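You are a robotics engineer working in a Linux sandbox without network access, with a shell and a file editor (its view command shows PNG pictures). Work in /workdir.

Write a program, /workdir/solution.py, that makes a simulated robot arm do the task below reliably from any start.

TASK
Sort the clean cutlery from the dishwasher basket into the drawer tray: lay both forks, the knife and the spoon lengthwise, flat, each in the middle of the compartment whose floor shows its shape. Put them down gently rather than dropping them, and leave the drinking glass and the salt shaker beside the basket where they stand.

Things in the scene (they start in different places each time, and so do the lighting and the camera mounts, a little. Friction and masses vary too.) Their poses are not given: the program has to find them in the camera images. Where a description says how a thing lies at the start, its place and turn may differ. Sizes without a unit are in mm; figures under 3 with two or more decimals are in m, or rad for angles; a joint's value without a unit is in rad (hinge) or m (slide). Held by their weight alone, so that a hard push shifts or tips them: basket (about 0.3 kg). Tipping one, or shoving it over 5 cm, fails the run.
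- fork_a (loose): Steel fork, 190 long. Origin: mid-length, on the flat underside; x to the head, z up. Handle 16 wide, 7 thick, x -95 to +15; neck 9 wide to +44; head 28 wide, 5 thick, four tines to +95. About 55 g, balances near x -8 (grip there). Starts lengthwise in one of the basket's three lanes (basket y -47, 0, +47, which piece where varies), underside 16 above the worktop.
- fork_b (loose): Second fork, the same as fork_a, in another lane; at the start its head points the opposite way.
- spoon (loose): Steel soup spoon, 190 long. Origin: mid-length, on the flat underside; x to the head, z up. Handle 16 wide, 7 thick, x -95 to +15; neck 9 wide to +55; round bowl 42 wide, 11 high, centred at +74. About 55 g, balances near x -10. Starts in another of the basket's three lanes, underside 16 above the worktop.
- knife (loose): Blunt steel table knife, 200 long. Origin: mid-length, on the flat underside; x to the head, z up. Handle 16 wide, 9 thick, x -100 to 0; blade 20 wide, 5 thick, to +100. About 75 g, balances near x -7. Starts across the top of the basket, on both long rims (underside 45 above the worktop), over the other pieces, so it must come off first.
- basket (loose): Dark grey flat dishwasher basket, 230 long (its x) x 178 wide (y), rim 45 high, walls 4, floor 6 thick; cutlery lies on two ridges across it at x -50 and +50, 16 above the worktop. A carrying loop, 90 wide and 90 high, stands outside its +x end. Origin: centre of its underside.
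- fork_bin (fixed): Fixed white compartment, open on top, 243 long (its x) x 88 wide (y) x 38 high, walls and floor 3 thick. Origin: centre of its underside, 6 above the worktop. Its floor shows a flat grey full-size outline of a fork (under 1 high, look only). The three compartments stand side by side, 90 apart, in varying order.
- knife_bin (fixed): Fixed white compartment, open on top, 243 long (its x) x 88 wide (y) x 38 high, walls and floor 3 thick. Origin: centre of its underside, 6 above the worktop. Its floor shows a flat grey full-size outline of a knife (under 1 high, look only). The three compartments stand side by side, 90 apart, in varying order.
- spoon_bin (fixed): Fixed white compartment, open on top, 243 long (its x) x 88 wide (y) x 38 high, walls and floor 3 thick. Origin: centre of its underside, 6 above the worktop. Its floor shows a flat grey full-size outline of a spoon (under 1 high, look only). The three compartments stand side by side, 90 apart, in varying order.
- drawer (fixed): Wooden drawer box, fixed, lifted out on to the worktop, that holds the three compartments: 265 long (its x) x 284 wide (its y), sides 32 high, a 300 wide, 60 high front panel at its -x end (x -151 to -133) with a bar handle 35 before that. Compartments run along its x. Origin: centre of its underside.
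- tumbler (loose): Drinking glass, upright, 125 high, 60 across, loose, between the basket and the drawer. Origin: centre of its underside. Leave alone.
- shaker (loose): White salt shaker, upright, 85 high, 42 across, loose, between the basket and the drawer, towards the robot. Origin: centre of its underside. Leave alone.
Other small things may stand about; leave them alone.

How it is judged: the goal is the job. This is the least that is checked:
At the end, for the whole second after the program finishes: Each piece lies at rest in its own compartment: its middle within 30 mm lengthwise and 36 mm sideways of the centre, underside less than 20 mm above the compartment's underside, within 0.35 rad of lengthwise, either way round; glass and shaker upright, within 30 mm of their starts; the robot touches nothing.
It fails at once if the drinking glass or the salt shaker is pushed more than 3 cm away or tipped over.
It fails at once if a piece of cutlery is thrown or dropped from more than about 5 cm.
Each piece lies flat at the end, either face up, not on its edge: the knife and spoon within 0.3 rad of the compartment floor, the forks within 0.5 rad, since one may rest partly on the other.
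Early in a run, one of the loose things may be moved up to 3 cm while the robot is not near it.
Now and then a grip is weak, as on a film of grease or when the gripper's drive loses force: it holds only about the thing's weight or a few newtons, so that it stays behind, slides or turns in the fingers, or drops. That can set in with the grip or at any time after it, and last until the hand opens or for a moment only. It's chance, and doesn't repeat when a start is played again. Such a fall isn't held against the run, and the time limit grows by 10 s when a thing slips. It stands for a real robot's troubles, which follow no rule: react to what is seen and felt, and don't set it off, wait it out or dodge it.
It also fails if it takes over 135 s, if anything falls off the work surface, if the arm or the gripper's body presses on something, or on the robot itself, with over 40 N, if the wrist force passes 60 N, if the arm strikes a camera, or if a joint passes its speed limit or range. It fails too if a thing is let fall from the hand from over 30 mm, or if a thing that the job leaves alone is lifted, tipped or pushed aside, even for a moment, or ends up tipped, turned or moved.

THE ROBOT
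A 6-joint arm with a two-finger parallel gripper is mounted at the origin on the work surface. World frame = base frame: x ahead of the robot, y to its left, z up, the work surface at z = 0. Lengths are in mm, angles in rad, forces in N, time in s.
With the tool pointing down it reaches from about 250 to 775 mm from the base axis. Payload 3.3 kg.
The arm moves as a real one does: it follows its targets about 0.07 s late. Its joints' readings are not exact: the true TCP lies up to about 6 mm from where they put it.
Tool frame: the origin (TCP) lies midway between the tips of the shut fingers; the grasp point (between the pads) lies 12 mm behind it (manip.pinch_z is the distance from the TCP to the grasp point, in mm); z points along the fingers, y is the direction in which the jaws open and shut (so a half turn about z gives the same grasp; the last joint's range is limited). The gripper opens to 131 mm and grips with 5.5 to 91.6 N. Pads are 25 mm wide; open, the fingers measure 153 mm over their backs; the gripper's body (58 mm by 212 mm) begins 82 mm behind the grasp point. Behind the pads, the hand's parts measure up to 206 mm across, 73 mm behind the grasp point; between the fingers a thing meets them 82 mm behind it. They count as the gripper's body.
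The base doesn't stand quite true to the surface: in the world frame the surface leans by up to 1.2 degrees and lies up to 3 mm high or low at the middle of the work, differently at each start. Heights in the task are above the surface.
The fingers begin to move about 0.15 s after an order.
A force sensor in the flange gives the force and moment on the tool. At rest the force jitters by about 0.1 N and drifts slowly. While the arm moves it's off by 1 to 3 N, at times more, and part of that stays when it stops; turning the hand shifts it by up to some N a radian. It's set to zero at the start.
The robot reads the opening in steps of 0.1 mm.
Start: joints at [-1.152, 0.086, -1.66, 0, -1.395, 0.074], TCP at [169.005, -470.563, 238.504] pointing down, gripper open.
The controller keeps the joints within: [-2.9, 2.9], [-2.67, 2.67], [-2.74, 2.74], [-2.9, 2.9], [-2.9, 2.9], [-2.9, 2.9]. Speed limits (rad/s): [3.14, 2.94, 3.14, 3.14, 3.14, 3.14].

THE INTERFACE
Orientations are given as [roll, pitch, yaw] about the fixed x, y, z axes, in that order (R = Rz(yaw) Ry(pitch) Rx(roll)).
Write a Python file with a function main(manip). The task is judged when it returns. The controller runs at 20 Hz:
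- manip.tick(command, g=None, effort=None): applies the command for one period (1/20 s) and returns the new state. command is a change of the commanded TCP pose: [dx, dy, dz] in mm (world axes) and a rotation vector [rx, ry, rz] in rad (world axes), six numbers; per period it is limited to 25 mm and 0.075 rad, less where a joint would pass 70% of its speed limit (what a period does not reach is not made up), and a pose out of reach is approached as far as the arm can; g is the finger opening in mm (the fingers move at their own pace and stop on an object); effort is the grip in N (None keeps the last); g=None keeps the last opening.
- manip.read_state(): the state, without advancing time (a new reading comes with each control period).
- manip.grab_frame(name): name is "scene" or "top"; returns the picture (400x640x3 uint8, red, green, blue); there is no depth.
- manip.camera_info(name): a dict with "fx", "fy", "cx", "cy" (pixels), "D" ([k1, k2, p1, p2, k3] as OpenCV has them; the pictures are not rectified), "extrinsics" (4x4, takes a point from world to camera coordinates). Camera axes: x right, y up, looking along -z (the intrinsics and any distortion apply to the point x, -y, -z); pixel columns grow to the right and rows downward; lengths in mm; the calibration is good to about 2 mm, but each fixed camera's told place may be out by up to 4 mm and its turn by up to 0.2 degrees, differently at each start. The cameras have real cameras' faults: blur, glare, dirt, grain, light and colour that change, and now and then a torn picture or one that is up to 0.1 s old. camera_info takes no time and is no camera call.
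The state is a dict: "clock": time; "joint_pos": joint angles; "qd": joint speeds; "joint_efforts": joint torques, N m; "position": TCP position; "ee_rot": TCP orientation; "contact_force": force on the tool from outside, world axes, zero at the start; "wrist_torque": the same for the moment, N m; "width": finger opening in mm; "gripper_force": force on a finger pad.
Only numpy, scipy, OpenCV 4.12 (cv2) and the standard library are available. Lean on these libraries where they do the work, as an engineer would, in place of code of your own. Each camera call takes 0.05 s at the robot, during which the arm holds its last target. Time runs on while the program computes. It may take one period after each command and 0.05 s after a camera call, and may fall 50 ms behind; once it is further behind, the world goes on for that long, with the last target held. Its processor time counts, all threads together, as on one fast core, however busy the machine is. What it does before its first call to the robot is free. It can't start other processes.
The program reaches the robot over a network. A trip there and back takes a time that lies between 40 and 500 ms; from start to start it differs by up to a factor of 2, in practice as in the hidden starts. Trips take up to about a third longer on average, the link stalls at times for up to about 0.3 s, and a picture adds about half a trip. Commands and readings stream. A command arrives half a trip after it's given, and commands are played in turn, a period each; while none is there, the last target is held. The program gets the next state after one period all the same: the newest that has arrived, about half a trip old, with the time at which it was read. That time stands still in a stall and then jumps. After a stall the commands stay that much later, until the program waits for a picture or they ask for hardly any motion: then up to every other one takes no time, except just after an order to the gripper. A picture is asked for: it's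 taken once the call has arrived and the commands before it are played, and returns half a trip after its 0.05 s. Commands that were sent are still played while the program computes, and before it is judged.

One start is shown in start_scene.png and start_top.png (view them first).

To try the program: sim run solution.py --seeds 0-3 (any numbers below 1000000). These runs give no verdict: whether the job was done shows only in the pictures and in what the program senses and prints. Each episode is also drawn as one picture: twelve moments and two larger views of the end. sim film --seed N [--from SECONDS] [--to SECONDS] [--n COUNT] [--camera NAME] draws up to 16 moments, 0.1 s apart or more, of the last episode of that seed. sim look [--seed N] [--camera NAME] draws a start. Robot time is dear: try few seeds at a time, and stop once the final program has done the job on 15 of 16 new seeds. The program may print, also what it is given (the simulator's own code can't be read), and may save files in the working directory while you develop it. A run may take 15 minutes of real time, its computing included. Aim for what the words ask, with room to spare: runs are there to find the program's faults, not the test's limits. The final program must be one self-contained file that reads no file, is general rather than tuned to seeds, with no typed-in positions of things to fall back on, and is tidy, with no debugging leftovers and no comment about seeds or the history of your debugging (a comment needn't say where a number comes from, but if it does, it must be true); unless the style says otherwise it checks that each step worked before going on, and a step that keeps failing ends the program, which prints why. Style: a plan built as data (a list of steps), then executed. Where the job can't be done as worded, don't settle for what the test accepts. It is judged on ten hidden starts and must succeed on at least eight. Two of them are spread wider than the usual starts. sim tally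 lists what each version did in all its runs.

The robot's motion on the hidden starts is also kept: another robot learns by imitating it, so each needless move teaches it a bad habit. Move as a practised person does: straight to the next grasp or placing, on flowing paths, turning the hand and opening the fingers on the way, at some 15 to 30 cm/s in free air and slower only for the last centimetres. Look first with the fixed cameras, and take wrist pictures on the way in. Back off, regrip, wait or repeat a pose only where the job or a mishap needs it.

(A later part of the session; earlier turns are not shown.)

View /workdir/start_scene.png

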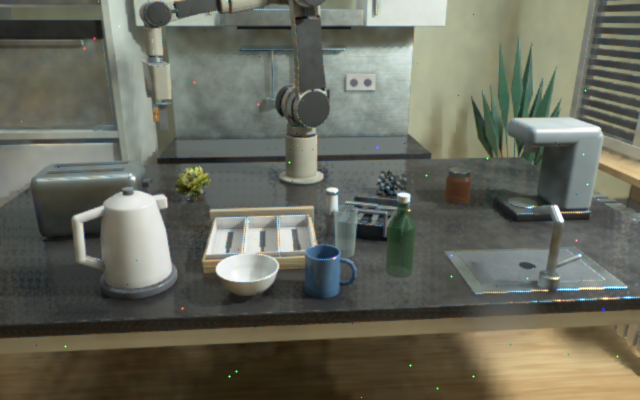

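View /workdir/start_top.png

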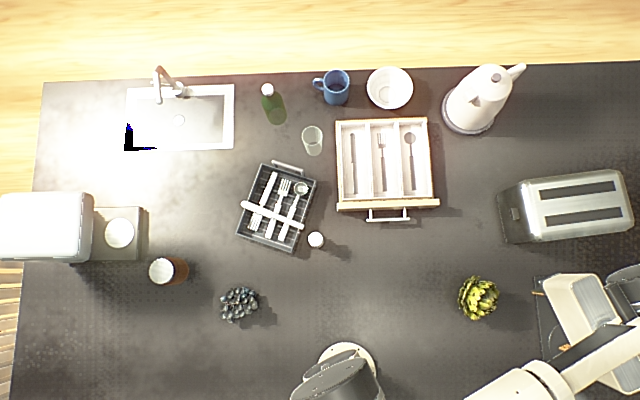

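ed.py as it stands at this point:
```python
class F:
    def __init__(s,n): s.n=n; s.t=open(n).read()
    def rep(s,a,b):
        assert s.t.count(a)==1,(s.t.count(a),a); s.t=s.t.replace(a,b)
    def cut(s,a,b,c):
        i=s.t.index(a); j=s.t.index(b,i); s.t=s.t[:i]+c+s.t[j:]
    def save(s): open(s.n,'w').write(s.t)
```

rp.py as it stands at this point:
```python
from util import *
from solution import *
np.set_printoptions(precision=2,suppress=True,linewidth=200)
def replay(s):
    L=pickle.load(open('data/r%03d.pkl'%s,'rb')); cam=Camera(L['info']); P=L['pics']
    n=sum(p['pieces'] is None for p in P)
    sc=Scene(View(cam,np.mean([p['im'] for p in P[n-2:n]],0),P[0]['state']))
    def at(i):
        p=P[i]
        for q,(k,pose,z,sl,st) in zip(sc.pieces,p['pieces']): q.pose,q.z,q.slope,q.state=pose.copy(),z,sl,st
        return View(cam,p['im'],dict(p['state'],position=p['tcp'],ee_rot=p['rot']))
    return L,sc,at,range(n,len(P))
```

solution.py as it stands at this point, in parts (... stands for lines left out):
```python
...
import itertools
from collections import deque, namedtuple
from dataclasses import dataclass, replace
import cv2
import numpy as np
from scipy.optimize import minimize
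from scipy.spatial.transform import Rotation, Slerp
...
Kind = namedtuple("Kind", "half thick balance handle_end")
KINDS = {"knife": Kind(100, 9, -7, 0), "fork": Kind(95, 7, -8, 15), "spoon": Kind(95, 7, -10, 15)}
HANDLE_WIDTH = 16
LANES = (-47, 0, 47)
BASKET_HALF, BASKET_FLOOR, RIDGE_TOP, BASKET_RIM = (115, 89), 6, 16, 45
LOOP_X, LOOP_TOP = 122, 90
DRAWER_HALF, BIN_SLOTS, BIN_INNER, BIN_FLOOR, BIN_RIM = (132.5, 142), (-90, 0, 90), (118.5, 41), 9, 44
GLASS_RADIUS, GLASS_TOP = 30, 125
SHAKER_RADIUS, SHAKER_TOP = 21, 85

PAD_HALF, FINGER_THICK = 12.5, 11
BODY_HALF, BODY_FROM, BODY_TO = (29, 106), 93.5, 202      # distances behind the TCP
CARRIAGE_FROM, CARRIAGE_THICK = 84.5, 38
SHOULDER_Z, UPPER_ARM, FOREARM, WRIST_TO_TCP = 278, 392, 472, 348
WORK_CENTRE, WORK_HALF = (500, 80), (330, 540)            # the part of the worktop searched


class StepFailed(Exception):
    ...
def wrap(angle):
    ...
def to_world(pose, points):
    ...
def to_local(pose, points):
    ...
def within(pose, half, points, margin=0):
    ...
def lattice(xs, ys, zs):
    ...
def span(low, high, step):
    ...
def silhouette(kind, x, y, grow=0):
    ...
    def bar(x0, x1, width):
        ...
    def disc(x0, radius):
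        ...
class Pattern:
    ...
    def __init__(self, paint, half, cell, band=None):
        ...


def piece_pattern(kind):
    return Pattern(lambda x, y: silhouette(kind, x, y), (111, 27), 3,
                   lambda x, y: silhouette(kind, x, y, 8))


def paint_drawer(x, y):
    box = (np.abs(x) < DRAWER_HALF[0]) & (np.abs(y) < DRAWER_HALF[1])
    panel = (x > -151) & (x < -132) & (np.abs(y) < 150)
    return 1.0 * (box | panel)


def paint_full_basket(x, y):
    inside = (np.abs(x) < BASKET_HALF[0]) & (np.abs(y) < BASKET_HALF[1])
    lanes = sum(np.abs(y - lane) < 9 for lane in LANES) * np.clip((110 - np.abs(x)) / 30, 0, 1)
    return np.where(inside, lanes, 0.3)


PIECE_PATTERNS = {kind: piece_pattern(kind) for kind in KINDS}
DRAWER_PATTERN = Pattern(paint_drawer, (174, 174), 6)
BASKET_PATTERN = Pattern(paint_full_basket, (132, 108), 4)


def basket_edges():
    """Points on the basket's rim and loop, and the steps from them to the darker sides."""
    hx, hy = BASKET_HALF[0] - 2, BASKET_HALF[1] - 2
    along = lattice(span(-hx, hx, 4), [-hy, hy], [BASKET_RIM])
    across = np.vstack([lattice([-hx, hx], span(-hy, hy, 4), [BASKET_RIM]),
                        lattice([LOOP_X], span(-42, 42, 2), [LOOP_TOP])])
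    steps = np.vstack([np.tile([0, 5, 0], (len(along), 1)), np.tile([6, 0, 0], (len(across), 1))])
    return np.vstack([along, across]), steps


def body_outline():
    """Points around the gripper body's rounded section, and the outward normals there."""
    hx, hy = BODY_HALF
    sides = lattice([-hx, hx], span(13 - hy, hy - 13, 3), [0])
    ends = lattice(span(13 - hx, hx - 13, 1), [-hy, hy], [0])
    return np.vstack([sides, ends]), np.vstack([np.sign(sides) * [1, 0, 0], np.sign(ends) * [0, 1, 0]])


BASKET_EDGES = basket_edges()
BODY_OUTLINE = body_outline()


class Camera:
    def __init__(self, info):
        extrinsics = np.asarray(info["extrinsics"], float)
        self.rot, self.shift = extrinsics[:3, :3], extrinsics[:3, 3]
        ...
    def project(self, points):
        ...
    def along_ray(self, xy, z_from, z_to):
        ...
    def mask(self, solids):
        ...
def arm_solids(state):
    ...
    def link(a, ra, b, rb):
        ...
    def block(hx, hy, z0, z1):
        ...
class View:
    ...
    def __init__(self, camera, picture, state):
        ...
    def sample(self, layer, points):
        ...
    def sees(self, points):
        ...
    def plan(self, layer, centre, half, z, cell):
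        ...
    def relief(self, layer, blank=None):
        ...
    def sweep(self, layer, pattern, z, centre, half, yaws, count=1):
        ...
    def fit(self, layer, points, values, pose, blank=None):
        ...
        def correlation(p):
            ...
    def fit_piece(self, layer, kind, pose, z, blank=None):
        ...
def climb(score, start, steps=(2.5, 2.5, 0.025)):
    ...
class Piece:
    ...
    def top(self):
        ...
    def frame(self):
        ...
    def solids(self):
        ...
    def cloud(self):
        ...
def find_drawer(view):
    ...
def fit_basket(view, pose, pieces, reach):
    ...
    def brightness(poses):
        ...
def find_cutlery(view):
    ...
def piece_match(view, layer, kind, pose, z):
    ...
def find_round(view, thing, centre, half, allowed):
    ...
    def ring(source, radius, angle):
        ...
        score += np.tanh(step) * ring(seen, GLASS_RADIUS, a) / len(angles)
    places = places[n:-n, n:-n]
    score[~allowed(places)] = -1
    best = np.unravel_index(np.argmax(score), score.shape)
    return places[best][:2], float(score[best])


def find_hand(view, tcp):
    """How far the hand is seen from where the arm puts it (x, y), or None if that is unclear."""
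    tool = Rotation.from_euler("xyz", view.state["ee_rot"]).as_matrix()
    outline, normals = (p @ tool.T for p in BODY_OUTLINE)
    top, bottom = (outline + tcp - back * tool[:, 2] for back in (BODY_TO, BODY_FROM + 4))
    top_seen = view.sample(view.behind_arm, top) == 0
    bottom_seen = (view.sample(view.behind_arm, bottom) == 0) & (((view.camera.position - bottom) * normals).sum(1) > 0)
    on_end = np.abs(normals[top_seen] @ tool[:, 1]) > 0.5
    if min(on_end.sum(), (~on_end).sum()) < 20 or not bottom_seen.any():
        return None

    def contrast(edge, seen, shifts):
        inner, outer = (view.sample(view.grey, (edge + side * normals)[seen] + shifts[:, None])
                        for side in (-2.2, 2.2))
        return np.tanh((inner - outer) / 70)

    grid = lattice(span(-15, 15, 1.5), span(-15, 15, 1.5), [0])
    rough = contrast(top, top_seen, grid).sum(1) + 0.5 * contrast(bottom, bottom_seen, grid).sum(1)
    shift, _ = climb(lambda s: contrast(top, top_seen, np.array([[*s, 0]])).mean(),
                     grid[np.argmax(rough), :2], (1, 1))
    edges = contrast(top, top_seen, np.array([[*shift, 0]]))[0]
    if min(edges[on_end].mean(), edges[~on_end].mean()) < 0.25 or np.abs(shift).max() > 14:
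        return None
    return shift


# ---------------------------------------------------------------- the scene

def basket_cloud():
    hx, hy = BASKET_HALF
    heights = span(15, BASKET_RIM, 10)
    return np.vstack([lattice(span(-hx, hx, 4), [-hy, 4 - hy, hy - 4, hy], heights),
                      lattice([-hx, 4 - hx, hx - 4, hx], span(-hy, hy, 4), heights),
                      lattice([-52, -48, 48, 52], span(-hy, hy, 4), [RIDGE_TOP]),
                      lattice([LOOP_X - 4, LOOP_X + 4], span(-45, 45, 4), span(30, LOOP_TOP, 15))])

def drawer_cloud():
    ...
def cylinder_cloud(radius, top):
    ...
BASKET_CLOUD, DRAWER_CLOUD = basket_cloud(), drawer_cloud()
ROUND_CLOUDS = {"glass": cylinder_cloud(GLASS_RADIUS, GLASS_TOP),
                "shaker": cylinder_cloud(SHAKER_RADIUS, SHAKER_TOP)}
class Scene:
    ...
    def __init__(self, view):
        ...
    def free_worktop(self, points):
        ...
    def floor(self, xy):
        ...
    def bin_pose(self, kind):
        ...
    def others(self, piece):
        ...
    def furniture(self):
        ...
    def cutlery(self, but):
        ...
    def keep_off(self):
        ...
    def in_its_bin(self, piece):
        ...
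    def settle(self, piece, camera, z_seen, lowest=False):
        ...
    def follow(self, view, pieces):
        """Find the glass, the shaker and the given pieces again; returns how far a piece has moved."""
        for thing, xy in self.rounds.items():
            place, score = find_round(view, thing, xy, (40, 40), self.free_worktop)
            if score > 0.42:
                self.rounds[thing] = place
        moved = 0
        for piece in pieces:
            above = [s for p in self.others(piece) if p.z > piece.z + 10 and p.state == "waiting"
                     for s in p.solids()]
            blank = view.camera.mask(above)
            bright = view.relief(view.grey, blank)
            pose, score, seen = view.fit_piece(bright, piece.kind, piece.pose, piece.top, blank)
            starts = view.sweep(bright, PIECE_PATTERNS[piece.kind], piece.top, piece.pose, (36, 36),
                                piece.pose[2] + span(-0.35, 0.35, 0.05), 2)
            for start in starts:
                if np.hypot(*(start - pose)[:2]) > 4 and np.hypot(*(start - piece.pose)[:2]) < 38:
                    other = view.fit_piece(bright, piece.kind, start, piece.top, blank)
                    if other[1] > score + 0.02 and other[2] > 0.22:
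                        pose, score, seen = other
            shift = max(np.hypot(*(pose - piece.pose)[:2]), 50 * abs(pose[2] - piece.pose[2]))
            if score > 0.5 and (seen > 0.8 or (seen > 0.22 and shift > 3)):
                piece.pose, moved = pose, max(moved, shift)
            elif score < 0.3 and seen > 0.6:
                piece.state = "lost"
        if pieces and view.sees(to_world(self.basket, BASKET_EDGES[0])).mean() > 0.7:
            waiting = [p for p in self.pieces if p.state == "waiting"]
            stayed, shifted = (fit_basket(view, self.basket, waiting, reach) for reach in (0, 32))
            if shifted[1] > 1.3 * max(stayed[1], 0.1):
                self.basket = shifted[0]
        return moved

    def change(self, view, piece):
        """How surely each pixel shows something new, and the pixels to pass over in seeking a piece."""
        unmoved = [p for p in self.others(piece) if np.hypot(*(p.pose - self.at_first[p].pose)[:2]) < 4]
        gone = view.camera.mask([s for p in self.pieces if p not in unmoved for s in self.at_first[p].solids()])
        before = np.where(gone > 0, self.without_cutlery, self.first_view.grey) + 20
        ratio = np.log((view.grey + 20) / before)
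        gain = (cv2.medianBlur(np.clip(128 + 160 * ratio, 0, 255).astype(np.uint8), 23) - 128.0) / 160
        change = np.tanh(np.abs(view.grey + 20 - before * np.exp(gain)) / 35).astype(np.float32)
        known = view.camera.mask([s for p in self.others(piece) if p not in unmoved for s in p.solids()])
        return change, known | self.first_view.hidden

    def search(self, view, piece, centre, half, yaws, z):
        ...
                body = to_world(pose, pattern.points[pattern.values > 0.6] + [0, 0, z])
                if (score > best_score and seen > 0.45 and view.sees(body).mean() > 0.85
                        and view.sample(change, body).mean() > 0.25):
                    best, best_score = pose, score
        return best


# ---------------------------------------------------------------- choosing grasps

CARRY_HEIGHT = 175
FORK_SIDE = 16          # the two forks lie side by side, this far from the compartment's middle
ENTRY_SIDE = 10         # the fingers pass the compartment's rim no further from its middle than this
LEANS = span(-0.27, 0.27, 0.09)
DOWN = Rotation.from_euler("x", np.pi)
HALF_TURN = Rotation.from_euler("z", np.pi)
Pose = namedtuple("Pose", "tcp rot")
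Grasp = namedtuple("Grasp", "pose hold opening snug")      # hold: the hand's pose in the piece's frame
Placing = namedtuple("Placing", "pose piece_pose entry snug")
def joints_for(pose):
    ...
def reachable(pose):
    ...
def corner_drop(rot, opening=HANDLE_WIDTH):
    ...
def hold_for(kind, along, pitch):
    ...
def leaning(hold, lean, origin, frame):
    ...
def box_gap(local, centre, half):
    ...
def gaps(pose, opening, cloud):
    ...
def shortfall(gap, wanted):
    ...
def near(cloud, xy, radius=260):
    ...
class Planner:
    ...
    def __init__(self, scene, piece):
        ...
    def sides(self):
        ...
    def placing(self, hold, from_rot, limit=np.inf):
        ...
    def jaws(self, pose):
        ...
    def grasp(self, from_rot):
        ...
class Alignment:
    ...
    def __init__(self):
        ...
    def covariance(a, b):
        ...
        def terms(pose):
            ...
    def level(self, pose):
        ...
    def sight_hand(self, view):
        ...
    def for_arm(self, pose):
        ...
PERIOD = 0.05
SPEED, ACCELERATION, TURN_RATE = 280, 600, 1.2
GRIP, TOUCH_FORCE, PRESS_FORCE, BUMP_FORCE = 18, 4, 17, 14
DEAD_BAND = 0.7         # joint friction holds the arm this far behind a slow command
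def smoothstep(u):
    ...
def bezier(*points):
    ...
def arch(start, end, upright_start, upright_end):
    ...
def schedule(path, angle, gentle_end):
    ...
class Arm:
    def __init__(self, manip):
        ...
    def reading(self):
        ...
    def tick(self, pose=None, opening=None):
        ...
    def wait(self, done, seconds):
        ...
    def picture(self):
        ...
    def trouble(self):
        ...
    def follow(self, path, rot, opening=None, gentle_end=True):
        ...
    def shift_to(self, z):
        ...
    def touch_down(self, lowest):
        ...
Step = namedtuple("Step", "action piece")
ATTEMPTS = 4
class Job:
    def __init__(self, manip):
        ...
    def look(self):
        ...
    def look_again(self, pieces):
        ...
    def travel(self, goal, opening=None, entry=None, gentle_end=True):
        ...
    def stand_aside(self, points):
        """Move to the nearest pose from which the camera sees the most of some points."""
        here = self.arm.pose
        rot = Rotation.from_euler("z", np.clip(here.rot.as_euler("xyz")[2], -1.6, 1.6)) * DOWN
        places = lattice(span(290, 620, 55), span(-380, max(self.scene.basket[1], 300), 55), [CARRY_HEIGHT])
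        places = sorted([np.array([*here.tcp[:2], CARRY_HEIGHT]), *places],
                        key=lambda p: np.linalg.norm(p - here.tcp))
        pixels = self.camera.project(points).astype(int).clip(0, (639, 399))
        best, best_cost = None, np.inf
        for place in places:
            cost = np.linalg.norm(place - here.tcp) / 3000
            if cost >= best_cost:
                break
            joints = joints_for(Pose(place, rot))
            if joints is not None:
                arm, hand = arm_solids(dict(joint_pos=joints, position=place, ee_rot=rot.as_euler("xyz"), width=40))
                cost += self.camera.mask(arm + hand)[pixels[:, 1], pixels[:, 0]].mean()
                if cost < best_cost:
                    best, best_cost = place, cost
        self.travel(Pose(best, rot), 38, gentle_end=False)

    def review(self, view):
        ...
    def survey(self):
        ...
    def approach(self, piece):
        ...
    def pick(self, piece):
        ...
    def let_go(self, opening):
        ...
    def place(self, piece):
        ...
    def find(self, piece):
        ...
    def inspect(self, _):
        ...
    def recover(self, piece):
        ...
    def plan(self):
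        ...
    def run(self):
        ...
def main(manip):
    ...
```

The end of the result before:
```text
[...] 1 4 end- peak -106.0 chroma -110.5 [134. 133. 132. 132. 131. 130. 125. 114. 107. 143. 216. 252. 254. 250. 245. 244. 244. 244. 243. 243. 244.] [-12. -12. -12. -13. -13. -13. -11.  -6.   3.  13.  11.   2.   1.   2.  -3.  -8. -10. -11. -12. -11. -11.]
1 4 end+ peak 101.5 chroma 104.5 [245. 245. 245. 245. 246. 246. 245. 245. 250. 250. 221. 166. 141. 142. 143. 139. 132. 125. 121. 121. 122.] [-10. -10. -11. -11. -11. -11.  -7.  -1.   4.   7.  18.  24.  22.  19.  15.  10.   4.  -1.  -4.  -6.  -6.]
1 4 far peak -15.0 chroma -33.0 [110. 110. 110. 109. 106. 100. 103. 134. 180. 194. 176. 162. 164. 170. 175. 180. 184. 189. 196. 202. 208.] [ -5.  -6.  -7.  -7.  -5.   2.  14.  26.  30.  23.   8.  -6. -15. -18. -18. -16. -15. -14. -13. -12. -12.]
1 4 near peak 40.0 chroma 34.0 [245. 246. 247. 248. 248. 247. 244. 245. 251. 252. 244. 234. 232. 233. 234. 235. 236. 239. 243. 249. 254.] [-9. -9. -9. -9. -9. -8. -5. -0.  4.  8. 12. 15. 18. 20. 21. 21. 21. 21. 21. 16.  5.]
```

```bash
cd /workdir; python3 - <<'E'
from ed import F
f=F('part1.py')
f.rep("(29, 106), 93.5, 202 ","(29, 106), 93.5, 208 ")
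f.cut("def body_outline","BASKET_EDGES =",'''def body_rim():
    """Points along the light rim of the gripper body's top face, and the outward normals there."""
    hx, hy, radius = 16.5, 93.5, 10
    sides = lattice([-hx, hx], span(-hy, hy, 3), [0])
    ends = lattice(span(-hx, hx, 1.5), [-hy, hy], [0])
    angles = span(0.1, 2 * np.pi - 0.1, 0.16)
    round_off = np.c_[np.cos(angles), np.sin(angles), 0 * angles]
    normals = np.vstack([np.sign(sides) * [1, 0, 0], np.sign(ends) * [0, 1, 0], round_off])
    return np.vstack([sides, ends, np.sign(round_off) * [hx, hy, 0]]) + radius * normals, normals


''')
f.rep("BODY_OUTLINE = body_outline()","BODY_RIM = body_rim()")
f.t=f.t[:f.t.index("def find_hand")]+'''def find_hand(view, tcp):
    """How far the hand is seen from where the arm puts it (x, y), or None if that is unclear.

    The top of the gripper's body is a grey plate inside a brighter, yellower rim.
    """
    tool = Rotation.from_euler("xyz", view.state["ee_rot"]).as_matrix()
    rim, normals = (p @ tool.T for p in BODY_RIM)
    rim += tcp - BODY_TO * tool[:, 2]
    seen = view.sample(view.behind_arm, rim) == 0
    rim, normals = rim[seen], normals[seen]
    on_end = np.abs(normals @ tool[:, 1]) > 0.7
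    if min(on_end.sum(), (~on_end).sum()) < 18:
        return None
    yellow = cv2.GaussianBlur(view.rgb @ np.float32([1, 1, -2]), (0, 0), 0.7)

    def likeness(shifts):
        def at(layer, outwards):
            return view.sample(layer, rim + outwards * normals + shifts[:, None])
        on = at(view.grey, 0)
        return (np.tanh((on - at(view.grey, 5.5)) / 70) + np.tanh((on - at(view.grey, -5)) / 30)
                + np.tanh((at(yellow, 1) - at(yellow, -6)) / 20)) / 3

    grid = lattice(span(-16, 16, 2), span(-16, 16, 2), [0])
    shift, _ = climb(lambda s: likeness(np.array([[*s, 0]])).mean(),
                     grid[np.argmax(likeness(grid).mean(1)), :2], (1, 1))
    match = likeness(np.array([[*shift, 0]]))[0]
    find_hand.q = match[on_end].mean(), match[~on_end].mean()
    if min(match[on_end].mean(), match[~on_end].mean()) < 0.3 or np.abs(shift).max() > 16:
        return None
    return shift
'''
f.save()
f=F('part2.py')
f.rep("(seen > 0.22 and shift > 3)","(seen > 0.22 and shift > 6)")
f.rep("span(-380, max(","span(-330, max(")
f.save()
E
cat part1.py part2.py > solution.py
cat > t6.py <<'E'
import sys,time
from rp import *
import solution
np.set_printoptions(precision=1,suppress=True,linewidth=250)
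for s in map(int,sys.argv[1:]):
    L,sc,at,I=replay(s); A=Alignment(); A.touches=[(Pose(t,Rotation.from_rotvec(r)),l,e) for t,r,l,e in L['touch']]
    for i in I:
        v=at(i); st=v.state; R=Rotation.from_euler("xyz", st["ee_rot"]); tcp=st['position']-[0,0,A.level(Pose(st['position'],R))[0]]
        find_hand.q=(0,0); t=time.process_time(); sh=find_hand(v,tcp); t=time.process_time()-t
        o=''
        for p in sc.pieces:
            if p.state=='placed' and v.sees(to_world(p.pose,lattice(span(-100,100,10),[-20,20],[9]))).mean()>.85:
                ch,bl=sc.change(v,p); lay=v.relief(ch,bl); q,score,seen=v.fit_piece(lay,p.kind,p.pose,p.top,bl)
                g=sc.search(v,p,p.pose,(50,40),np.r_[p.pose[2]+span(-.42,.42,.07),p.pose[2]+np.pi+span(-.42,.42,.07)],p.top)
                h=sc.bin_pose(p.kind); loc=lambda q:to_local(h,q[:2])-to_local(h,p.pose[:2])
                o+=' | %s %s %.2f %s'%(p.kind[0],loc(q),score,g if g is None else np.r_[loc(g),wrap(g[2]-p.pose[2])*57])
        print(s,i,tcp.round(),'yaw %.1f tilt %.2f'%(st['ee_rot'][2],R.apply([0,0,1])[0]),sh,'%.2f %.2f'%find_hand.q,o)
E
python3 t6.py 0 1 2 3
```

```text
0 2 [486. 364. 146.] yaw -1.8 tilt 0.00 [7.1 5.1] 0.74 0.65 
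0 3 [486. 364. 146.] yaw -1.8 tilt 0.00 [6.9 4.9] 0.72 0.66 
0 4 [478. 354.  39.] yaw -1.8 tilt -0.00 [6.8 5.3] 0.70 0.59 
0 5 [ 455. -187.    9.] yaw 0.0 tilt -0.00 [6.3 1.7] 0.50 0.55 
0 6 [ 456. -173.  176.] yaw 0.0 tilt 0.00 [4.9 1.8] 0.54 0.56 
0 7 [469. 328.  15.] yaw -0.2 tilt -0.00 [5.5 4.6] 0.52 0.38  | k [-0.3  1.8] 0.72 [  -0.3    1.8 -178.7]
0 8 [427.  -7.   9.] yaw 0.0 tilt 0.00 None 0.17 0.34  | k [1.  1.5] 0.70 [   1.5    1.4 -178.8]
0 9 [428.   2. 174.] yaw 0.0 tilt 0.00 None 0.30 0.33 
0 10 [472. 376.  15.] yaw -0.1 tilt -0.00 [6.  6.1] 0.31 0.34  | k [-0.2  1.9] 0.71 [  -0.5    1.5 -178.8] | s [3.2 1.3] 0.59 [3.2 1.4 1.3]
0 11 [ 432. -112.    9.] yaw 0.0 tilt 0.00 [6.2 1.6] 0.51 0.50 
0 12 [ 433. -108.  176.] yaw 0.0 tilt 0.00 [5.3 1.7] 0.57 0.60 
0 13 [498. 419.  15.] yaw -0.2 tilt -0.00 [5.9 5.9] 0.35 0.44  | k [-1.7  2.9] 0.76 [  -1.4    2.  -178.8] | s [5.2 1.8] 0.50 [-62.5   0.8 178.4] | f [-0.3 15.1] 0.59 [ 10.2 -18.5  -1.3]
0 14 [ 455. -217.  177.] yaw 0.0 tilt 0.00 [5.1 2.3] 0.54 0.53  | s [5.2 1.3] 0.61 [39.5 42.6 -2.7] | f [-2.9  7.7] 0.25 [ -1.3 -17.3  -1.6] | f [-9.4  5.2] 0.54 [   1.3  -45.1 -175.2]
1 2 [450. 314. 152.] yaw -1.1 tilt 0.00 [-1.5  5.8] 0.52 0.43 
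1 3 [450. 306.  46.] yaw -1.1 tilt 0.00 None 0.43 0.25 
1 4 [345. 345. 176.] yaw -0.9 tilt 0.00 [-0.7  5.4] 0.57 0.45 
1 5 [457. 307.  46.] yaw -1.1 tilt 0.00 None 0.41 0.25 
1 6 [653. -27.  10.] yaw 0.1 tilt -0.00 None 0.17 0.27 
1 7 [434. 379.  16.] yaw 0.5 tilt 0.00 None 0.23 0.42  | k [2.7 0.5] 0.66 [-33.    0.6  -0.4]
1 8 [ 639. -123.    9.] yaw 0.1 tilt 0.00 [-1.7  7.8] 0.31 0.44 
1 9 [485. 294.  16.] yaw 0.5 tilt -0.00 None 0.28 0.35  | k [1.  0.1] 0.66 [-33.1   0.6  -0.4] | s [-3.   1.7] 0.70 [-2.9  1.7  0.5]
1 10 [ 649. -230.    9.] yaw 0.1 tilt 0.00 [-1.5  8.2] 0.45 0.51  | k [0.9 0.2] 0.66 [  -6.6    0.8 -178.8]
1 11 [481. 343.  16.] yaw 0.5 tilt 0.00 None 0.20 0.37  | k [1.7 0.2] 0.66 [-33.    0.5  -0.4] | s [-2.9  1.6] 0.70 [-2.9  1.6  0.6] | f [-1.  15.2] 0.53 [ -35.4   12.5 -177.1]
1 12 [ 620. -324.  179.] yaw 0.1 tilt 0.00 [-2.4  9.1] 0.68 0.66  | k [0.8 0. ] 0.68 [  -5.3    0.3 -178.6] | s [-9.2  1.4] 0.69 [-9.2  1.2 -0.3] | f [-0.1 15.8] 0.32 [ 46.9 -29.2 175.5] | f [-11.6  12.4] 0.67 [  -8.1   12.5 -178.4]
2 2 [456. 243. 150.] yaw -1.7 tilt 0.00 [6.  2.6] 0.86 0.74 
2 3 [447. 237.  44.] yaw -1.7 tilt 0.00 [7.1 3.2] 0.81 0.75 
2 4 [ 597. -204.    9.] yaw -0.0 tilt 0.00 [5.9 2.5] 0.59 0.68 
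2 5 [423. 307.  16.] yaw -0.2 tilt -0.00 [6.  3.4] 0.36 0.59  | k [ 0.4 -6.4] 0.70 [ 0.3 -5.9  0.1]
2 6 [ 576. -112.    9.] yaw -0.0 tilt -0.00 [5.9 1.4] 0.59 0.53 
2 7 [426. 211.  20.] yaw -0.2 tilt -0.47 [2.7 1.9] 0.63 0.37  | k [ 1.  -5.9] 0.63 [ 2.2 -5.8  0.2] | s [11.2 -2.1] 0.59 [11.  -2.2  1.5]
2 8 [590. -39.  15.] yaw -0.0 tilt -0.46 [3.7 0.5] 0.77 0.53  | k [-3.4 -5. ] 0.76 [-3.2 -4.9  1.2]
2 9 [407. 262.  21.] yaw -0.2 tilt -0.55 [3.7 3.2] 0.85 0.49  | k [ 2.3 -5.8] 0.64 [ 0.9 -5.8  0.2] | s [10.2 -2.2] 0.65 [ 9.1 -2.2  1.5] | f [ 0.7 -9.9] 0.66 [ 0.4 -9.9  0.2]
2 10 [ 565. -153.  180.] yaw -0.0 tilt -0.00 [5.7 2.3] 0.66 0.71  | f [-2.4 -9.1] 0.75 [-2.7 -9.  -0.7] | f [-4.4  2.1] 0.65 [ -39.5   -0.2 -175.8]
3 2 [528. 271. 153.] yaw -1.7 tilt 0.00 [1.2 0.1] 0.79 0.75 
3 3 [523. 269.  47.] yaw -1.7 tilt 0.00 [2.3 0.5] 0.78 0.67 
3 4 [ 629. -196.   10.] yaw 0.1 tilt -0.00 [ 2.4 -0.5] 0.34 0.38 
3 5 [505. 282.  16.] yaw -0.1 tilt -0.00 [1.2 0.3] 0.50 0.59  | k [ 0.5 -6.6] 0.76 [ 1.8 -6.6 -1.1]
3 6 [ 596. -108.    8.] yaw 0.1 tilt 0.00 [ 2.8 -1.2] 0.56 0.43 
3 7 [506. 237.  17.] yaw 0.0 tilt 0.12 [3.  1.3] 0.45 0.39  | k [-0.2 -6.7] 0.76 [-0.  -6.7 -1. ] | s [ 9.2 -8.5] 0.45 [ -2.6 -10.1  -3.8]
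3 8 [609. -29.  13.] yaw 0.1 tilt 0.11 None 0.13 0.42 
3 9 [496. 332.  22.] yaw -0.1 tilt -0.56 None 0.68 0.28  | k [-1.8 -6. ] 0.80 [-1.6 -5.9 -0.3] | s [ 7.5 -7.8] 0.40 [ 24.4 -38.9  10.5] | f [ 1.1 -7.2] 0.66 [ 1.  -7.3 -3.4]
3 10 [ 565. -153.  177.] yaw 0.2 tilt 0.00 [ 3.6 -0.8] 0.39 0.47  | f [ 0.1 -8.6] 0.54 [   0.8   -9.1 -177.5] | f [-2.1 -0.6] 0.48 [40.1  1.7  3.2]
```

```bash
cd /workdir; cat > bins.py <<'E'
import sys
from rp import *
ims=[]
for a in sys.argv[1:]:
    s,i=map(int,a.split(':')) if ':' in a else (int(a),-1)
    L,sc,at,I=replay(s); v=at(I[i] if i<0 else i); im0=L['pics'][i]['im']
    P=to_world(sc.drawer,lattice(np.arange(140,-140,-.62),np.arange(140,-140,-.62),[14])).reshape(452,452,3)
    im=cv2.remap(im0,v.camera.project(P),None,cv2.INTER_CUBIC); im=np.clip((im-100.)*1.64,0,255).astype('u1')
    for p in sc.pieces:
        if p.state=='placed':
            for x in (-KINDS[p.kind].half,0,KINDS[p.kind].half):
                q=(140-to_local(sc.drawer,to_world(p.pose,[x,0])))/.62; cv2.circle(im,(int(q[1]),int(q[0])),2,(255,0,0),-1)
    cv2.putText(im,a,(5,16),0,.55,(0,160,0),2); ims.append(im)
while len(ims)%4: ims.append(ims[0]*0)
cv2.imwrite('v.png',np.vstack([np.hstack(ims[i:i+4]) for i in range(0,len(ims),4)])[...,::-1])
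E
python3 bins.py 0:13 0 1:11 1 2:5 2:9 2 3:5 3:9 3
```

View /workdir/v.png

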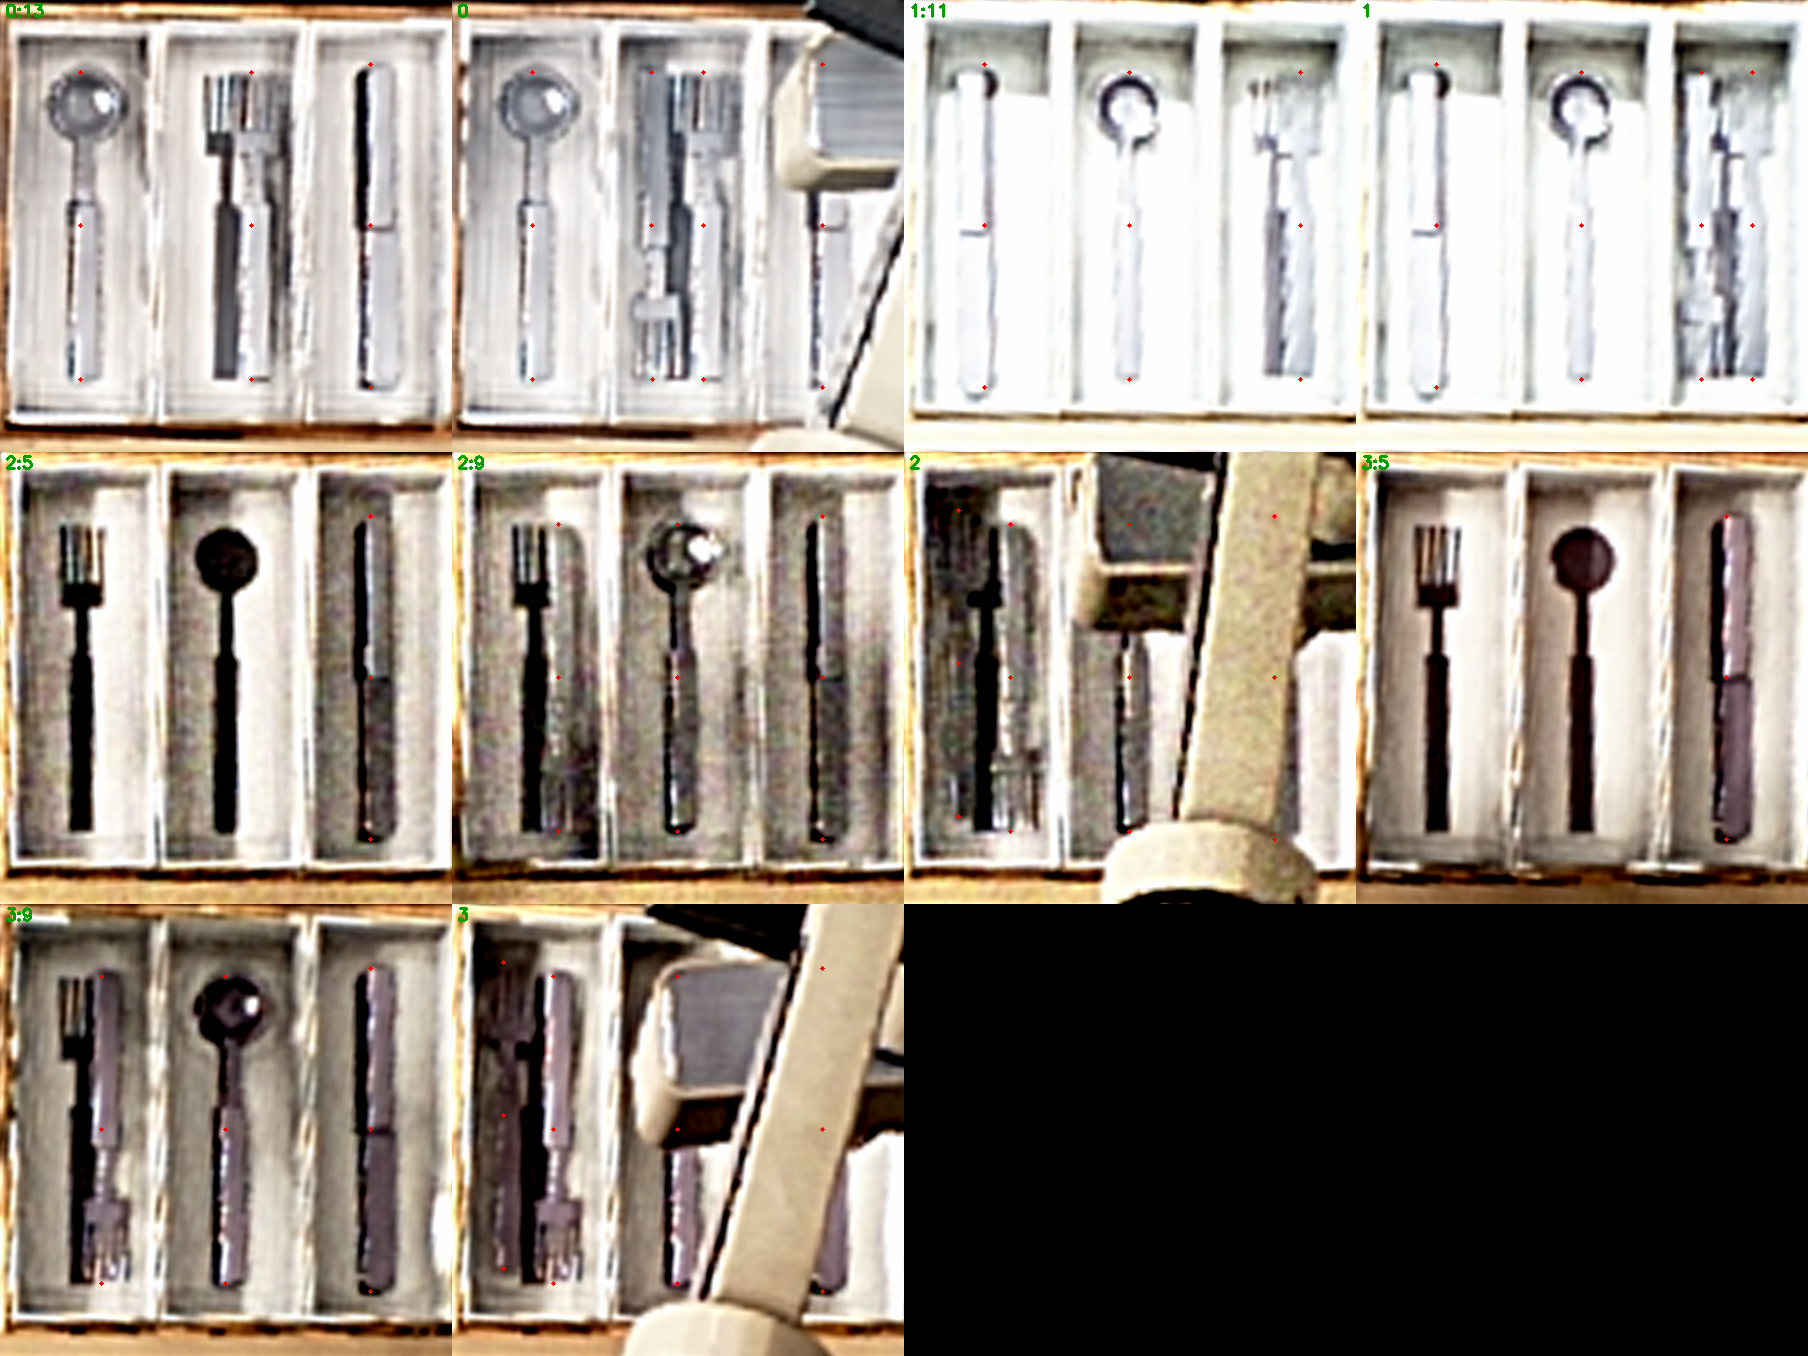

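```bash
cd /workdir; python3 - <<'E'
from ed import F
f=F('part2.py')
f.cut("    def change(self, view, piece):","# ---------------------------------------------------------------- choosing",'''    def background(self, view, piece):
        """What a picture would show without a piece, and the pixels for which that is not known."""
        unmoved = [p for p in self.others(piece) if np.hypot(*(p.pose - self.at_first[p].pose)[:2]) < 4]
        gone = view.camera.mask([s for p in self.pieces if p not in unmoved for s in self.at_first[p].solids()])
        before = np.where(gone > 0, self.without_cutlery, self.first_view.grey) + 20
        ratio = np.clip(128 + 160 * np.log((view.grey + 20) / before), 0, 255).astype(np.uint8)
        gain = np.exp((cv2.medianBlur(ratio, 23).astype(np.float32) - 128) / 160)
        moved = view.camera.mask([s for p in self.others(piece) if p not in unmoved for s in p.solids()])
        return np.minimum(before * gain - 20, 255), moved | self.first_view.hidden | view.hidden

    def search(self, view, piece, centre, half, yaws, z, guesses=()):
        """Possible poses of a piece, best first, each with how well it explains what is new."""
        background, unknown = self.background(view, piece)
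        change = np.abs(view.grey - background)
        layers = np.dstack([view.grey, change, 1 - unknown.astype(np.float32)])
        pattern = PIECE_PATTERNS[piece.kind]
        body = pattern.points[pattern.values > 0.6] + [0, 0, z]

        def explains(pose):
            grey, new, known = view.sample(layers, to_world(pose, body)).T
            steel = np.median(grey[known > 0.5]) if known.max() > 0.5 else 0
            return float(np.mean(known * (np.log1p((new / 14) ** 2) - np.log1p(((grey - steel) / 24) ** 2))))

        starts = view.sweep(view.relief(np.tanh(change / 35), unknown), pattern, z, centre, half, yaws, 4)
        found = []
        for start in [*guesses, *starts]:
            slid = [np.array([*to_world(start, [along, side]), start[2] + turn])
                    for along in span(-36, 36, 12) for side in (-5, 0, 5) for turn in (0, np.pi)]
            found += [climb(explains, max(slid[turn::2], key=explains)) for turn in (0, 1)]
        return sorted(found, key=lambda f: -f[1])


''')
f.save()
E
cat part1.py part2.py > solution.py
cat > t7.py <<'E'
import sys,time
from rp import *
np.set_printoptions(precision=1,suppress=True,linewidth=250)
for s in map(int,sys.argv[1:]):
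    L,sc,at,I=replay(s)
    for i in I:
        v=at(i); o=''
        for p in sc.pieces:
            h=sc.bin_pose(p.kind)
            if v.sees(to_world(h,lattice(span(-100,100,10),[-30,0,30],[9]))).mean()<.9: continue
            ref=p.pose if p.state=='placed' else h
            t=time.process_time(); r=sc.search(v,p,h,(50,40),np.r_[h[2]+span(-.42,.42,.07),h[2]+np.pi+span(-.42,.42,.07)],14,[ref]); t=time.process_time()-t
            g,score=r[0]
            if p.state=='placed': o+=' | %s %.2f %s'%(p.kind[0],score,np.r_[to_local(h,g[:2])-to_local(h,ref[:2]),wrap(g[2]-ref[2])*57])
            else: o+=' | (%s %.2f)'%(p.kind[0],score)
        if o: print(s,i,'%.2fs'%t,o)
L,sc,at,I=replay(1); v=at(4); print(sc.search(v,sc.pieces[0],(450,320),(110,110),span(0,6.2,.07),22)[:4])
E
python3 t7.py 0 1 2 3
```

```text
0 2 0.13s  | (k 0.21) | (s 0.14) | (f 0.14) | (f 0.14)
0 3 0.17s  | (k 0.25) | (s 0.11) | (f -0.24) | (f -0.24)
0 4 0.12s  | (k 0.18) | (s 0.14) | (f 0.34) | (f 0.34)
0 5 0.13s  | (s 0.18)
0 6 0.12s  | (s 0.04)
0 7 0.11s  | k 1.29 [ 0.2 -6.4 -0. ] | (s 0.22) | (f 0.38) | (f 0.38)
0 8 0.11s  | k 1.35 [ 0.3 -6.2 -0.1]
0 10 0.11s  | k 1.34 [ 0.2 -6.4 -0. ] | s 1.33 [ 0.6 -4.4 -5.3] | (f 0.32) | (f 0.32)
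0 13 0.11s  | k 1.26 [ 0.2 -6.7  0.2] | s 1.23 [ 1.2 -4.8 -5.6] | f 1.72 [ 10.5 -16.2   1.1] | (f 0.98)
0 14 0.16s  | s 1.31 [-0.  -4.1 -5. ] | f 0.89 [  3.4 -14.6   1.7] | f 0.83 [4.6 3.8 0.1]
1 2 0.10s  | (k 0.03) | (s -0.07) | (f -0.22) | (f -0.22)
1 3 0.10s  | (k 0.00) | (s -0.07) | (f -0.24) | (f -0.24)
1 4 0.13s  | (k 0.01) | (s 0.01) | (f 0.01) | (f 0.01)
1 5 0.10s  | (k -0.04) | (s -0.07) | (f -0.24) | (f -0.24)
1 7 0.11s  | k 0.48 [  -5.     1.1 -177.4] | (s -0.06) | (f 0.02) | (f 0.02)
1 9 0.11s  | k 0.48 [  -5.     1.3 -177.4] | s 0.69 [-11.4   1.2   0.3] | (f 0.02) | (f 0.02)
1 10 0.13s  | k 0.48 [  -5.2    1.3 -177.4]
1 11 0.12s  | k 0.48 [  -5.2    1.3 -177.4] | s 0.69 [-11.5   1.4   0.2] | f 0.48 [-1.4  1.9 -1.1] | (f 0.25)
1 12 0.12s  | k 0.51 [  -5.     1.3 -177.3] | s 0.69 [-11.8   0.7  -0.2] | f 0.51 [ 10.4 -25.9 176.6] | f 0.91 [  -3.3   11.2 -178.7]
2 2 0.19s  | (k 0.13) | (s 0.40) | (f 0.22) | (f 0.22)
2 3 0.14s  | (k 0.08) | (s 0.35) | (f 0.35) | (f 0.35)
2 4 0.21s  | (f 0.29) | (f 0.29)
2 5 0.14s  | k 2.48 [   1.3   -6.4 -178.8] | (s 0.03) | (f 0.09) | (f 0.09)
2 7 0.17s  | k 2.45 [ 0.  -5.5  1. ] | s 2.03 [ 8.8 -3.3  0.6] | (f 0.69) | (f 0.69)
2 9 0.18s  | k 2.35 [-0.8 -5.6  1.1] | s 2.10 [ 6.8 -3.4  0.6] | f 2.25 [-20.3 -10.2  -0.2] | (f 0.70)
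2 10 0.14s  | f 2.20 [-0.3 -8.5 -0.2] | f 1.67 [-1.1  0.5  2.4]
3 2 0.20s  | (k 1.13) | (s 0.97) | (f 0.96) | (f 0.96)
3 3 0.12s  | (k 0.08) | (s 1.15) | (f 1.43) | (f 1.43)
3 4 0.18s  | (f 0.08) | (f 0.08)
3 5 0.13s  | k 2.30 [   4.2   -7.5 -178.8] | (s -0.06) | (f 0.22) | (f 0.22)
3 7 0.15s  | k 2.35 [   2.4   -7.5 -178.9] | s 1.99 [-1.9 -8.5 -3.6] | (f 0.01) | (f 0.01)
3 9 0.12s  | k 2.30 [-1.2 -6.5  0.1] | s 1.74 [ 19.7 -10.9  -9.2] | f 2.29 [ 4.4 -7.6 -2.3] | (f 0.67)
3 10 0.13s  | f 1.72 [ 2.3 -7.5 -1.7] | f 1.32 [ 8.  -0.9  0.7]
[(array([455.2, 331.5,   8.4]), np.float64(4.14334774017334)), (array([455.2, 331.6,   8.4]), np.float64(4.143134593963623)), (array([455.2, 331.6,   2.1]), np.float64(4.142637729644775)), (array([455.2, 331.7,   2.1]), np.float64(4.142603397369385))]
```

```bash
cd /workdir; python3 - <<'E'
from ed import F
f=F('part2.py')
f.cut("        change = np.abs(view.grey - background)\n","        found = []\n        for start in [*guesses",'''        change = view.grey - background
        layers = np.dstack([view.grey, change, 1 - unknown.astype(np.float32)])
        pattern = PIECE_PATTERNS[piece.kind]
        body = pattern.points[pattern.values > 0.8][::2]
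        inner, outer = PIECE_EDGES[piece.kind]
        points = np.vstack([inner, outer, body]) + [0, 0, z]

        def explains(pose):
            """High where the outline has new edges and the inside is new and of one shade."""
            inside, outside, over = np.split(view.sample(layers, to_world(pose, points)), [len(inner), 2 * len(inner)])
            edges = np.abs(inside - outside)[:, :2].min(1) * inside[:, 2] * outside[:, 2]
            grey, new, known = over.T
            steel = np.median(grey[known > 0.5]) if known.max() > 0.5 else 0
            filling = known * (np.tanh(np.abs(new) / 25) - np.tanh(np.abs(grey - steel) / 50))
            return float(np.tanh(edges / 25).mean() + 0.5 * filling.mean())

        layer = view.relief(np.tanh(np.abs(change) / 35), unknown)
        starts = view.sweep(layer, pattern, z, centre, half, yaws, 4)
''')
f.rep("for along in span(-36, 36, 12) for side in (-5, 0, 5)","for along in span(-30, 30, 10) for side in span(-8, 8, 4)")
f.save()
f=F('part1.py')
f.rep("def paint_drawer",'''def piece_edges(kind):
    """Pairs of points just inside and just outside a piece's outline."""
    x, y = np.meshgrid(span(-111, 111, 1), span(-27, 27, 1), indexing="ij")
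    shape = (silhouette(kind, x, y, 0.5) > 0).astype(np.uint8)
    cols, rows = cv2.findContours(shape, cv2.RETR_EXTERNAL, cv2.CHAIN_APPROX_NONE)[0][0][::2, 0].T
    inwards = np.stack([*np.gradient(cv2.GaussianBlur(shape.astype(np.float32), (0, 0), 2)), 0 * x], -1)[rows, cols]
    inwards *= 2.5 / np.linalg.norm(inwards, axis=1, keepdims=True)
    edge = np.stack([x, y, 0 * x], -1)[rows, cols]
    return edge + inwards, edge - inwards


def paint_drawer''')
f.rep("DRAWER_PATTERN = ","PIECE_EDGES = {kind: piece_edges(kind) for kind in KINDS}\nDRAWER_PATTERN = ")
f.save()
E
cat part1.py part2.py > solution.py; python3 t7.py 0 1 2 3
```

```text
0 2 0.13s  | (k 0.49) | (s 0.44) | (f 0.50) | (f 0.50)
0 3 0.13s  | (k 0.52) | (s 0.47) | (f 0.54) | (f 0.54)
0 4 0.15s  | (k 0.52) | (s 0.36) | (f 0.51) | (f 0.51)
0 5 0.13s  | (s 0.65)
0 6 0.13s  | (s 0.55)
0 7 0.12s  | k 0.96 [-3.9 -8.1  0.3] | (s 0.36) | (f 0.55) | (f 0.55)
0 8 0.13s  | k 0.91 [-3.6 -8.1  0.2]
0 10 0.13s  | k 0.96 [-3.8 -8.   0.3] | s 0.72 [ 3.9 -5.1 -0.3] | (f 0.51) | (f 0.51)
0 13 0.13s  | k 1.00 [-3.8 -8.1  0.4] | s 0.77 [-0.8 -5.9 -1.3] | f 1.06 [ 23.1 -14.5   2.1] | (f 0.62)
0 14 0.14s  | s 0.75 [-2.3 -4.3  0.3] | f 0.74 [-2.2 -0.9  0.3] | f 0.58 [ 22.6   7.1 178.9]
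1 2 0.13s  | (k 0.32) | (s 0.12) | (f 0.21) | (f 0.21)
1 3 0.14s  | (k 0.27) | (s 0.08) | (f 0.16) | (f 0.16)
1 4 0.14s  | (k 0.11) | (s 0.06) | (f 0.08) | (f 0.08)
1 5 0.14s  | (k 0.28) | (s 0.09) | (f 0.16) | (f 0.16)
1 7 0.13s  | k 0.58 [-5.   8.5  0.1] | (s 0.07) | (f 0.13) | (f 0.13)
1 9 0.14s  | k 0.58 [-4.8  8.5  0.1] | s 0.49 [-8.8  1.4 -0.4] | (f 0.11) | (f 0.11)
1 10 0.14s  | k 0.59 [-6.9  8.6  0.2]
1 11 0.14s  | k 0.58 [-4.9  8.4  0.1] | s 0.49 [-8.9  1.4 -0.4] | f 0.67 [0.5 0.1 0.3] | (f 0.28)
1 12 0.14s  | k 0.61 [-4.9  8.5  0.2] | s 0.50 [-9.8  2.2 -0.7] | f 0.63 [ 0.6 -0.   0.2] | f 0.82 [-0.   1.4  0.3]
2 2 0.14s  | (k 0.37) | (s 0.40) | (f 0.38) | (f 0.38)
2 3 0.14s  | (k 0.32) | (s 0.37) | (f 0.45) | (f 0.45)
2 4 0.15s  | (f 0.39) | (f 0.39)
2 5 0.14s  | k 1.23 [-1.2 -6.6  0.2] | (s 0.27) | (f 0.30) | (f 0.30)
2 7 0.14s  | k 1.20 [-1.5 -6.6  0.3] | s 1.05 [ 4.  -4.2  0. ] | (f 0.44) | (f 0.44)
2 9 0.15s  | k 1.18 [-1.  -6.6  0.2] | s 1.07 [ 3.5 -3.9  0.3] | f 0.98 [ -17.8  -13.2 -175. ] | (f 0.54)
2 10 0.15s  | f 1.15 [-1.3 -7.1 -0.8] | f 0.78 [-1.2  0.6  1.2]
3 2 0.22s  | (k 0.73) | (s 0.68) | (f 0.64) | (f 0.64)
3 3 0.23s  | (k 0.29) | (s 0.69) | (f 0.89) | (f 0.89)
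3 4 0.24s  | (f 0.34) | (f 0.34)
3 5 0.21s  | k 1.17 [-0.5 -7.6 -0.3] | (s 0.15) | (f 0.32) | (f 0.32)
3 7 0.14s  | k 1.19 [  1.7  -7.2 178.8] | s 1.01 [-1.6 -6.7 -0.2] | (f 0.14) | (f 0.14)
3 9 0.16s  | k 1.22 [-0.4 -7.2 -0.1] | s 0.94 [-1.1 -6.5 -1.1] | f 0.98 [ 2.8 -5.1  0.9] | (f 0.62)
3 10 0.14s  | f 1.07 [ 1.6 -7.5 -1.9] | f 0.63 [29.8  0.9  3.6]
[(array([454.7, 332. ,   2.1]), np.float64(1.2663168907165527)), (array([454.7, 332. ,   2.1]), np.float64(1.2661672830581665)), (array([454.7, 332. ,   8.4]), np.float64(1.2659608125686646)), (array([454.8, 332.1,   8.4]), np.float64(1.265815258026123))]
```

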